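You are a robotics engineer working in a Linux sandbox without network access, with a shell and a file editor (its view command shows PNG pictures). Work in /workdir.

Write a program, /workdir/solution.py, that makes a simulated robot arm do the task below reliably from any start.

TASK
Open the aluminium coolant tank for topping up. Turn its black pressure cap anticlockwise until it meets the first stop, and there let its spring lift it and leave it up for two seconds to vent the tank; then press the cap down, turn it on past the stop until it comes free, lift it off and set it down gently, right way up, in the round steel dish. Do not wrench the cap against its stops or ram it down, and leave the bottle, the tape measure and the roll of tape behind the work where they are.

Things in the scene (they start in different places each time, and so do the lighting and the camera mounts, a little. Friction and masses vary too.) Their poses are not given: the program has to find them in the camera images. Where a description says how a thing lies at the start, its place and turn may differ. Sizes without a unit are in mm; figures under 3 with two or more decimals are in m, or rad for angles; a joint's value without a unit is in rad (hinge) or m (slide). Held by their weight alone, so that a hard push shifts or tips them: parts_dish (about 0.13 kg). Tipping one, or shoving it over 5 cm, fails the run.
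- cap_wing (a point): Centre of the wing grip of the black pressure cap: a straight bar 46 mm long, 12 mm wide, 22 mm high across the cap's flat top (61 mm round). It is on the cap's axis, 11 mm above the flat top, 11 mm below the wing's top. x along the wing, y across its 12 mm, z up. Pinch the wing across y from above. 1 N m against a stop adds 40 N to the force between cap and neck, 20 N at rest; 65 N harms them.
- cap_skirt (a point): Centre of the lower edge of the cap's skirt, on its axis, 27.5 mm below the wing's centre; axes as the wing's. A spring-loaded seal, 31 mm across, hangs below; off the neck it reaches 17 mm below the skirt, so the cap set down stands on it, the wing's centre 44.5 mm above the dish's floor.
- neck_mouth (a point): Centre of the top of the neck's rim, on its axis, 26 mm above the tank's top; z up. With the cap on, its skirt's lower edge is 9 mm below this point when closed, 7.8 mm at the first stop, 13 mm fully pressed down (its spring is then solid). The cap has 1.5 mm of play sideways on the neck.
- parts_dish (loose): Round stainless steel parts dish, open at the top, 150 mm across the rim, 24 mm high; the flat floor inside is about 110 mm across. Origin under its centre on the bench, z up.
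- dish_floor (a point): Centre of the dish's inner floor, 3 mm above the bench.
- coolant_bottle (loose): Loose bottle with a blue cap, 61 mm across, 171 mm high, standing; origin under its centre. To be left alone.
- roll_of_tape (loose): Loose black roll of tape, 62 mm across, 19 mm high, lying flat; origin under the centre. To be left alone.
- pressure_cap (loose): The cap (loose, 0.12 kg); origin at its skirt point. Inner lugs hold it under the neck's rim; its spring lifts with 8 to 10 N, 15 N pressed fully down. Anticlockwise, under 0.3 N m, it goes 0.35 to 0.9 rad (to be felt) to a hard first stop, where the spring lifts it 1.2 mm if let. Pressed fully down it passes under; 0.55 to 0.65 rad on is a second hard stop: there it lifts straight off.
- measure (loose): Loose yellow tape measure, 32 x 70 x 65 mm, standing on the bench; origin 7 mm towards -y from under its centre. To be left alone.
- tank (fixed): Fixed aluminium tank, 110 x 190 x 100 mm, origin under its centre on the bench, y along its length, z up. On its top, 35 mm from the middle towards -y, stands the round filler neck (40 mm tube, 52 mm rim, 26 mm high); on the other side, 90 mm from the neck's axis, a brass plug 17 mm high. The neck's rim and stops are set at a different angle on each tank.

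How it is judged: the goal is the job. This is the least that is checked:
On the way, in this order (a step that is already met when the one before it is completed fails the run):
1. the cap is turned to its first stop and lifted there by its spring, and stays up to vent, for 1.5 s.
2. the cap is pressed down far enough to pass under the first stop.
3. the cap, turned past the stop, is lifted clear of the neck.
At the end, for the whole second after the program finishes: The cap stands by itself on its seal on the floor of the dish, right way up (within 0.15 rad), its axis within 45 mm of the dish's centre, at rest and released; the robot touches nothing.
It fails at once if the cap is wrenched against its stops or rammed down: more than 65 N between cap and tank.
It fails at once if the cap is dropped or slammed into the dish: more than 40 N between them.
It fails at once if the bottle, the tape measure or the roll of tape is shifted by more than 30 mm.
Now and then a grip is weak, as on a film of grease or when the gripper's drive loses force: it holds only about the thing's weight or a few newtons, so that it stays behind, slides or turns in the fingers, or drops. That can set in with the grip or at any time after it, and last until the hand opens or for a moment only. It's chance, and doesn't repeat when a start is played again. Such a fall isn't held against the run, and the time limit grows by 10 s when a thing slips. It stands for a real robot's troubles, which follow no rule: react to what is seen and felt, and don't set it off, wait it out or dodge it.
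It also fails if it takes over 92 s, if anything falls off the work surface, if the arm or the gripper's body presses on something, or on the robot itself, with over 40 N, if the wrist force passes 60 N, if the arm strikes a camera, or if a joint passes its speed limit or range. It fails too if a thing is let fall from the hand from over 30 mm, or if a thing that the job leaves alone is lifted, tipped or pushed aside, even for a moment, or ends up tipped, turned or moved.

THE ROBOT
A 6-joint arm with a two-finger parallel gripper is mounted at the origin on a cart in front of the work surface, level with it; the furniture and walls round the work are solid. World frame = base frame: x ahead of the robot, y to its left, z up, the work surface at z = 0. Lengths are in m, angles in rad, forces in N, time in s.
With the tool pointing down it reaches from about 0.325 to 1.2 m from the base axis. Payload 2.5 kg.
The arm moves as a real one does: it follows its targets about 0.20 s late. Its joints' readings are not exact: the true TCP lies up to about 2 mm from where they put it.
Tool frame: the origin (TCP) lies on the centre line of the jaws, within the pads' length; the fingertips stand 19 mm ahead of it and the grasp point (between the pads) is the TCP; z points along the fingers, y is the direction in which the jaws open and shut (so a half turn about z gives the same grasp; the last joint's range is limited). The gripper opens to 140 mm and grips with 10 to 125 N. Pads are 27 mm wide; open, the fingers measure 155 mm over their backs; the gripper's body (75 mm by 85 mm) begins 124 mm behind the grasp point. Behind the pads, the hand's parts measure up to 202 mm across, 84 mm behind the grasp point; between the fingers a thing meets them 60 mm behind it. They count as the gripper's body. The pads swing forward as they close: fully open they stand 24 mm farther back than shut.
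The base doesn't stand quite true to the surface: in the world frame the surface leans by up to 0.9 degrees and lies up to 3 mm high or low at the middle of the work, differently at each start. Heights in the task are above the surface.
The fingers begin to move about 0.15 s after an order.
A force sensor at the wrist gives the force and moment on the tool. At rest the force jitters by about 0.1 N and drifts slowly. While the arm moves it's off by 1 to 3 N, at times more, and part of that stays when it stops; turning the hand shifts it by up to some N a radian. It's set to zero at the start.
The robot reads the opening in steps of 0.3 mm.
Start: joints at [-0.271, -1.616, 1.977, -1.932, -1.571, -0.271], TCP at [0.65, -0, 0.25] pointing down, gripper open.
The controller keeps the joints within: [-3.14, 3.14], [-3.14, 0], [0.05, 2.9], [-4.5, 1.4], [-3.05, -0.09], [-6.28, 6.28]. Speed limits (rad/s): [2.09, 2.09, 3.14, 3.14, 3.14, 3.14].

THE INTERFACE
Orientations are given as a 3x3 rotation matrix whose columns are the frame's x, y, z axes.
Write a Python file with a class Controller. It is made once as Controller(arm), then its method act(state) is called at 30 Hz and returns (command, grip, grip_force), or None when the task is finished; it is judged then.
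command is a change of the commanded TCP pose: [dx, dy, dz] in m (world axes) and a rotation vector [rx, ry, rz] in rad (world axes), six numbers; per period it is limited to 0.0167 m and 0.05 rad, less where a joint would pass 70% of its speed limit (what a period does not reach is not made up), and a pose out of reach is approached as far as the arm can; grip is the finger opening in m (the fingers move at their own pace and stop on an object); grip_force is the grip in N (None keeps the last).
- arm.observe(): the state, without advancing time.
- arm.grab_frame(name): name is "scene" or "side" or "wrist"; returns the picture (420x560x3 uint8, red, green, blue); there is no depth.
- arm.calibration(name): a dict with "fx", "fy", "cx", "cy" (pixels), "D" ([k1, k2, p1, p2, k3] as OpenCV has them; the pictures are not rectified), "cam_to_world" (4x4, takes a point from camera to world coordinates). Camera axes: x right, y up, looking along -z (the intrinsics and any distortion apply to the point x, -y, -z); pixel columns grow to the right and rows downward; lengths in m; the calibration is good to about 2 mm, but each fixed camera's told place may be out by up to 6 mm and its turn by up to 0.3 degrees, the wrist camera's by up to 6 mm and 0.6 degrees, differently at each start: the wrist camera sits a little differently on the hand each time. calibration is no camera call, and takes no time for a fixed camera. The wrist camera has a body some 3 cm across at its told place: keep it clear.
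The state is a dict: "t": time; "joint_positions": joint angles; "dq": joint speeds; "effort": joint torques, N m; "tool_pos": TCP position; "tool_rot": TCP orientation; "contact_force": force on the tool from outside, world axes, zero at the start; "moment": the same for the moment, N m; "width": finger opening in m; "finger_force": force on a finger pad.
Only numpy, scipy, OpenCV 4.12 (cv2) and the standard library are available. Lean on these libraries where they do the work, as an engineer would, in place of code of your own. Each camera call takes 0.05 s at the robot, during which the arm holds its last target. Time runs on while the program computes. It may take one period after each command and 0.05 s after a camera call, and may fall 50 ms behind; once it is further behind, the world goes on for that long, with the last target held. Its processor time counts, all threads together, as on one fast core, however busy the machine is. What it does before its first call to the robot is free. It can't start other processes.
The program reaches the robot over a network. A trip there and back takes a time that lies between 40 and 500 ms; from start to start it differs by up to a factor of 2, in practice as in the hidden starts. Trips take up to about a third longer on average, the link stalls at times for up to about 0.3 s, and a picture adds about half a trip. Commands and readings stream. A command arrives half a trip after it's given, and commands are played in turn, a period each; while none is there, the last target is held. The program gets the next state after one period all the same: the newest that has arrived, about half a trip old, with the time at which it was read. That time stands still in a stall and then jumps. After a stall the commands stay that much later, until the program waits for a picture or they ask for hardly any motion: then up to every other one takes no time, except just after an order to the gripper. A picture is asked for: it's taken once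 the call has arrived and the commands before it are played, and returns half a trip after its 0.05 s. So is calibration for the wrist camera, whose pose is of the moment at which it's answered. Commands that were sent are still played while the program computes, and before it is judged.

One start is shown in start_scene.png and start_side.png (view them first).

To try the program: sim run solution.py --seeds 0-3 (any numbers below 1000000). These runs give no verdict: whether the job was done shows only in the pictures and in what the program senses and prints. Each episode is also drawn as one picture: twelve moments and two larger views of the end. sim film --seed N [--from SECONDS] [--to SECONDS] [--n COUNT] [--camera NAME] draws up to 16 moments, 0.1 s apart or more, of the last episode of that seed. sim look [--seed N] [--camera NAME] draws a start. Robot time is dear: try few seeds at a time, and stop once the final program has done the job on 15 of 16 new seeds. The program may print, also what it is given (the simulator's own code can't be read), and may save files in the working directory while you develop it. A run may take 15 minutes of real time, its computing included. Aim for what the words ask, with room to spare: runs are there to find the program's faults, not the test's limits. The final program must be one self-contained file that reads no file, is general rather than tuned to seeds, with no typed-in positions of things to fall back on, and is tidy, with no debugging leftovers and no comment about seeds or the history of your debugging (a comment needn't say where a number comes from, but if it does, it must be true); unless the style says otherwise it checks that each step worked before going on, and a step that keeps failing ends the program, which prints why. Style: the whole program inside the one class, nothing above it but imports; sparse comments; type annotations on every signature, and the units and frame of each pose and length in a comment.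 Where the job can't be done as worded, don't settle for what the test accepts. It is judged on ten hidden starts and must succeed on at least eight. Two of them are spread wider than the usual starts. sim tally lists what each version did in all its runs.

View /workdir/start_scene.png

View /workdir/start_side.png

```bash
cd /workdir; ls -la; sim --help; sim run --help; sim look --help; sim film --help; nproc; python3 -c "import cv2,scipy;print(cv2.__version__,scipy.__version__)"
```

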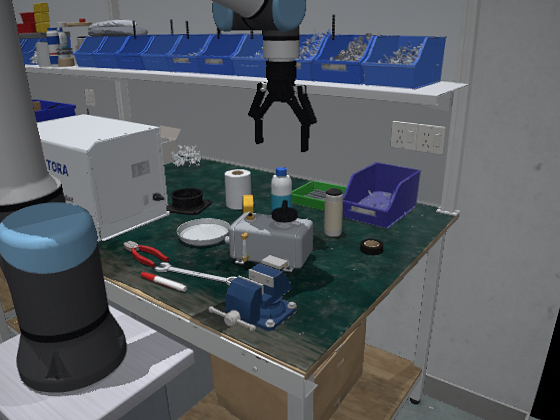

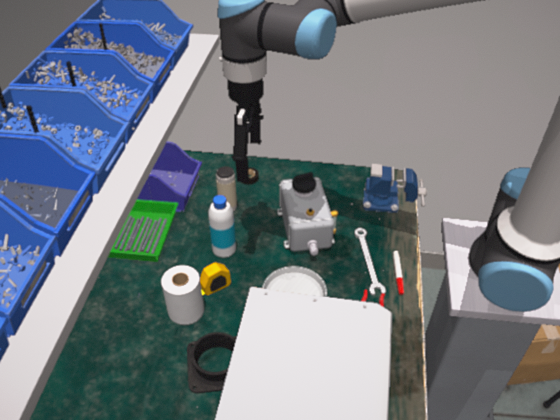

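```text
total 664
drwxr-xr-x  3 agent agent   4096 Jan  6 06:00 .
drwxr-xr-x 23 root  root    4096 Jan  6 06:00 ..
drwxr-xr-x  2 agent agent   4096 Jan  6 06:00 pics
-rw-r--r--  1 agent agent 322770 Jan  1  1970 start_scene.png
-rw-r--r--  1 agent agent 340938 Jan  1  1970 start_side.png
usage: sim [-h] {run,look,film,tally} ...

positional arguments:
  {run,look,film,tally}

options:
  -h, --help            show this help message and exit
usage: sim run [-h] [--seeds SEEDS] [--film] program

positional arguments:
  program

options:
  -h, --help     show this help message and exit
  --seeds SEEDS
  --film
usage: sim look [-h] [--seed SEED] [--camera CAMERA]

options:
  -h, --help       show this help message and exit
  --seed SEED
  --camera CAMERA
usage: sim film [-h] [--seed SEED] [--from START] [--to STOP] [--n N]
                [--camera CAMERA]

options:
  -h, --help       show this help message and exit
  --seed SEED
  --from START
  --to STOP
  --n N
  --camera CAMERA
4
4.12.0 1.16.1
```

```bash
cd /workdir; for s in 0 1 2 3 4 5; do for c in scene side wrist; do sim look --seed $s --camera $c; done; done; ls pics; sim tally
```

```text
picture: /workdir/pics/look_1.png
picture: /workdir/pics/look_2.png
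picture: /workdir/pics/look_3.png
picture: /workdir/pics/look_4.png
picture: /workdir/pics/look_5.png
picture: /workdir/pics/look_6.png
picture: /workdir/pics/look_7.png
picture: /workdir/pics/look_8.png
picture: /workdir/pics/look_9.png
picture: /workdir/pics/look_10.png
picture: /workdir/pics/look_11.png
picture: /workdir/pics/look_12.png
picture: /workdir/pics/look_13.png
picture: /workdir/pics/look_14.png
picture: /workdir/pics/look_15.png
picture: /workdir/pics/look_16.png
picture: /workdir/pics/look_17.png
picture: /workdir/pics/look_18.png
look_1.png
look_10.png
look_11.png
look_12.png
look_13.png
look_14.png
look_15.png
look_16.png
look_17.png
look_18.png
look_2.png
look_3.png
look_4.png
look_5.png
look_6.png
look_7.png
look_8.png
look_9.png
no runs yet
```

```bash
cd /workdir; python3 -c "
import cv2,numpy as np
I=[cv2.imread(f'pics/look_{i}.png') for i in range(1,19)]
print([i.shape for i in I])
for k in range(2):
  cv2.imwrite(f'm{k}.png',np.vstack([np.hstack(I[9*k+3*r:9*k+3*r+3]) for r in range(3)]))
"
```

View /workdir/m0.png

View /workdir/m1.png

```text
[(420, 560, 3), (420, 560, 3), (420, 560, 3), (420, 560, 3), (420, 560, 3), (420, 560, 3), (420, 560, 3), (420, 560, 3), (420, 560, 3), (420, 560, 3), (420, 560, 3), (420, 560, 3), (420, 560, 3), (420, 560, 3), (420, 560, 3), (420, 560, 3), (420, 560, 3), (420, 560, 3)]
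```

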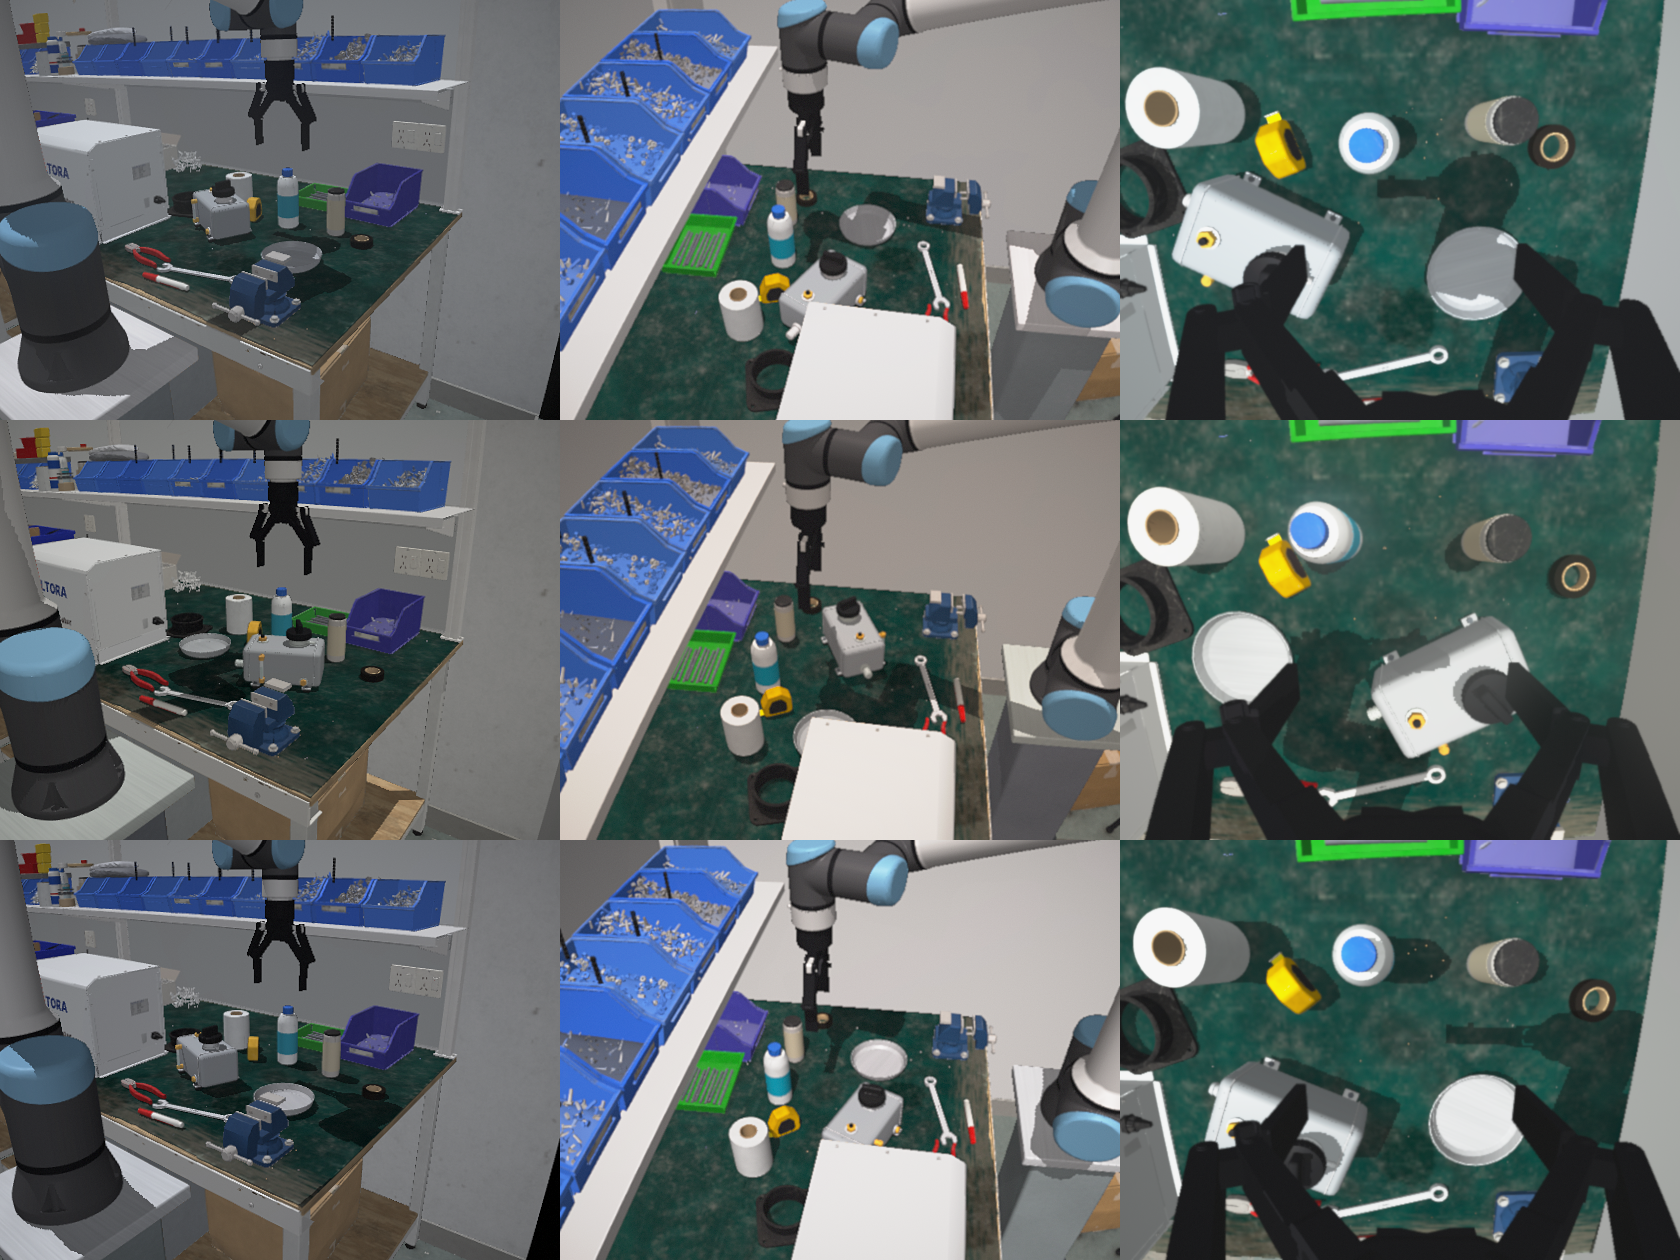

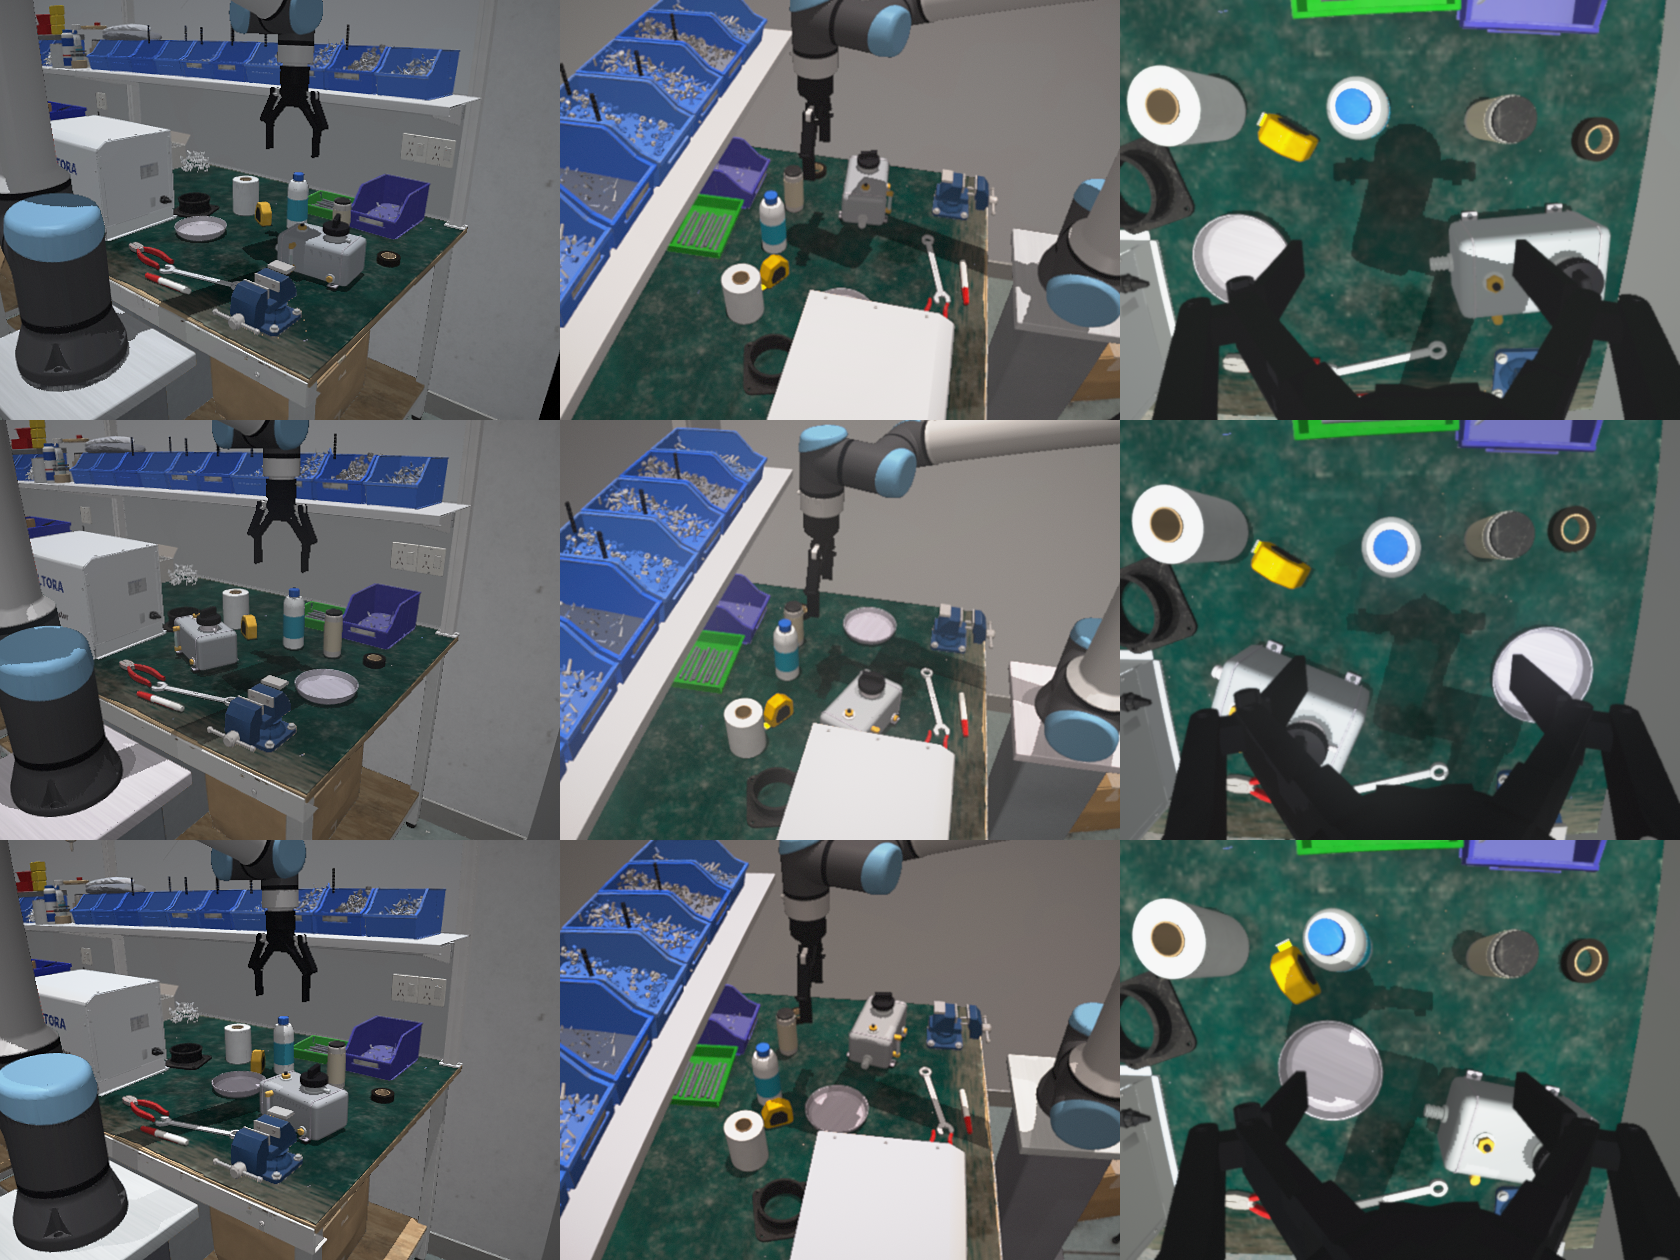

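```bash
cd /workdir; mkdir -p data; cat > probe.py <<'E'
import numpy as np, cv2, pickle, time
from scipy.spatial.transform import Rotation as Ro
class Controller:
    def __init__(s, arm):
        s.arm=arm; s.st=arm.observe(); s.p=np.array(s.st['tool_pos']); s.R=np.array(s.st['tool_rot']); s.g=s.run(); s.w=0.14; s.rec=[]
    def move(s,p,n):
        p0=s.p.copy()
        for i in range(1,n+1):
            q=p0+(np.array(p)-p0)*(1-np.cos(np.pi*i/n))/2
            d=q-s.p; s.p=q
            yield np.r_[d,0,0,0]
        for i in range(15): yield np.zeros(6)
    def snap(s,name):
        t=s.arm.observe()['t']
        im=s.arm.grab_frame(name); c=s.arm.calibration(name); st=s.arm.observe()
        print(name,t,st['t'],st['tool_pos'])
        s.rec.append((name,im,c,st))
    def run(s):
        np.set_printoptions(precision=4,suppress=True)
        print(s.st)
        for n in ('scene','side','wrist'):
            s.snap(n); print(s.rec[-1][2])
        yield from s.move([0.48,0,0.30],30)
        s.snap('wrist')
        for y in (0.13,-0.13):
            yield from s.move([0.50,y,0.22],35)
            s.snap('wrist')
        pickle.dump(s.rec,open(f'/workdir/data/p_{time.time():.0f}_{int(s.rec[0][1].sum())}.pkl','wb'))
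    def act(s,st):
        s.st=st
        c=next(s.g,None)
        return None if c is None else (c,s.w,None)
E
time sim run probe.py --seeds 0-1; ls data
```

```text
seed 0: ran (7.17 s)
  peaks (forces smoothed over 0.04 s; joint_speed as a share of its limit): {'wrist_N': 1.3, 'joint_speed': 0.32}
  printed:
    {'t': 0.0, 'joint_positions': array([-0.271 , -1.6163,  1.9774, -1.9319, -1.5708, -0.271 ]), 'dq': array([ 0.0015, -0.001 , -0.003 , -0.0015, -0.0027, -0.    ]), 'effort': array([ -0.3739, -40.2219, -44.7272,  -4.3102,  -0.0196,   0.0191]), 'tool_pos': array([ 0.65  , -0.    ,  0.2502]), 'tool_rot': array([[ 1.,  0.,  0.],
           [ 0., -1., -0.],
           [ 0.,  0., -1.]]), 'contact_force': array([0., 0., 0.]), 'moment': array([-0.    , -0.0004,  0.0003]), 'finger_force': 0.0, 'width': 0.139855}
    scene 0.0 0.1 [ 0.65   -0.      0.2502]
    {'fx': 474.4446356440711, 'fy': 474.4446356440711, 'cx': 278.2716656130885, 'cy': 207.73301641897908, 'D': array([-0.087,  0.   ,  0.   ,  0.   ,  0.   ]), 'cam_to_world': array([[ 0.58  ,  0.2951, -0.7593, -0.3402],
           [-0.8137,  0.1666, -0.5569, -0.7153],
           [-0.0379,  0.9408,  0.3367,  0.5249],
           [ 0.    ,  0.    ,  0.    ,  1.    ]])}
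    side 0.1 0.2333 [ 0.65   -0.      0.2502]
    {'fx': 542.6012013732274, 'fy': 542.6012013732274, 'cx': 274.2213915853541, 'cy': 213.00609554516137, 'D': array([-0.1612,  0.    ,  0.    ,  0.    ,  0.    ]), 'cam_to_world': array([[-0.9881,  0.0935, -0.1224,  0.437 ],
           [-0.1537, -0.6537,  0.741 ,  0.9586],
           [-0.0107,  0.7509,  0.6603,  0.9879],
           [ 0.    ,  0.    ,  0.    ,  1.    ]])}
    wrist 0.2333 0.4083 [ 0.65   -0.      0.2502]
    {'fx': 320.43780842043327, 'fy': 320.43780842043327, 'cx': 275.5844164541883, 'cy': 209.8748121277824, 'D': array([-0.0651,  0.    ,  0.    ,  0.    ,  0.    ]), 'cam_to_world': array([[ 0.0002,  0.9679,  0.2512,  0.7343],
           [-1.    , -0.0001,  0.0009,  0.0083],
           [ 0.0009, -0.2512,  0.9679,  0.4555],
           [ 0.    ,  0.    ,  0.    ,  1.    ]])}
    wrist 1.9167 2.1083 [ 0.4801 -0.      0.3   ]
    wrist 3.775 3.9667 [0.5  0.13 0.22]
    wrist 5.6333 5.825 [ 0.5    -0.1299  0.22  ]
seed 1: ran (7.14 s)
  peaks (forces smoothed over 0.04 s; joint_speed as a share of its limit): {'wrist_N': 1.32, 'joint_speed': 0.32}
  printed:
    {'t': 0.0, 'joint_positions': array([-0.271 , -1.6163,  1.9774, -1.9319, -1.5708, -0.271 ]), 'dq': array([-0.0008,  0.0004, -0.0022, -0.0003,  0.0031,  0.0031]), 'effort': array([ -0.1852, -39.5441, -44.8639,  -4.3249,   0.0614,   0.0445]), 'tool_pos': array([ 0.65  , -0.    ,  0.2502]), 'tool_rot': array([[ 1., -0.,  0.],
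           [-0., -1., -0.],
           [ 0.,  0., -1.]]), 'contact_force': array([0., 0., 0.]), 'moment': array([0.005 , 0.0033, 0.0019]), 'finger_force': 0.0, 'width': 0.139855}
    scene 0.0 0.1 [ 0.65   -0.      0.2502]
    {'fx': 474.4446356440711, 'fy': 474.4446356440711, 'cx': 278.2716656130885, 'cy': 207.73301641897908, 'D': array([-0.087,  0.   ,  0.   ,  0.   ,  0.   ]), 'cam_to_world': array([[ 0.5863,  0.2902, -0.7564, -0.3175],
           [-0.8101,  0.1976, -0.552 , -0.6921],
           [-0.0107,  0.9363,  0.3509,  0.5425],
           [ 0.    ,  0.    ,  0.    ,  1.    ]])}
    side 0.1 0.2167 [ 0.65   -0.      0.2502]
    {'fx': 542.6012013732274, 'fy': 542.6012013732274, 'cx': 274.2213915853541, 'cy': 213.00609554516137, 'D': array([-0.1612,  0.    ,  0.    ,  0.    ,  0.    ]), 'cam_to_world': array([[-0.9907,  0.0955, -0.0969,  0.4668],
           [-0.1359, -0.6582,  0.7405,  0.9726],
           [ 0.0069,  0.7468,  0.665 ,  1.0012],
           [ 0.    ,  0.    ,  0.    ,  1.    ]])}
    wrist 0.2167 0.4167 [ 0.65   -0.      0.2502]
    {'fx': 320.43780842043327, 'fy': 320.43780842043327, 'cx': 275.5844164541883, 'cy': 209.8748121277824, 'D': array([-0.0651,  0.    ,  0.    ,  0.    ,  0.    ]), 'cam_to_world': array([[ 0.0002,  0.9679,  0.2512,  0.7343],
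           [-1.    , -0.0001,  0.0009,  0.0083],
           [ 0.0009, -0.2512,  0.9679,  0.4555],
           [ 0.    ,  0.    ,  0.    ,  1.    ]])}
    wrist 1.9167 2.1 [ 0.4801 -0.      0.3   ]
    wrist 3.775 3.9667 [0.5  0.13 0.22]
    wrist 5.625 5.8167 [ 0.5  -0.13  0.22]
seed 0 drawn, picture: /workdir/pics/film_2_0.png
seed 1 drawn, picture: /workdir/pics/film_2_1.png
2 run
p_1799215346_68527419.pkl
p_1799215346_69492912.pkl

real	0m20.541s
user	0m0.034s
sys	0m0.000s
```

```bash
cd /workdir; python3 -c "
import cv2,numpy as np,pickle,glob
rows=[]
for f in sorted(glob.glob('data/p_*')):
  r=pickle.load(open(f,'rb')); rows.append(np.hstack([x[1][...,::-1] for x in r[3:]]))
cv2.imwrite('m0.png',np.vstack(rows))
"
```

View /workdir/m0.png

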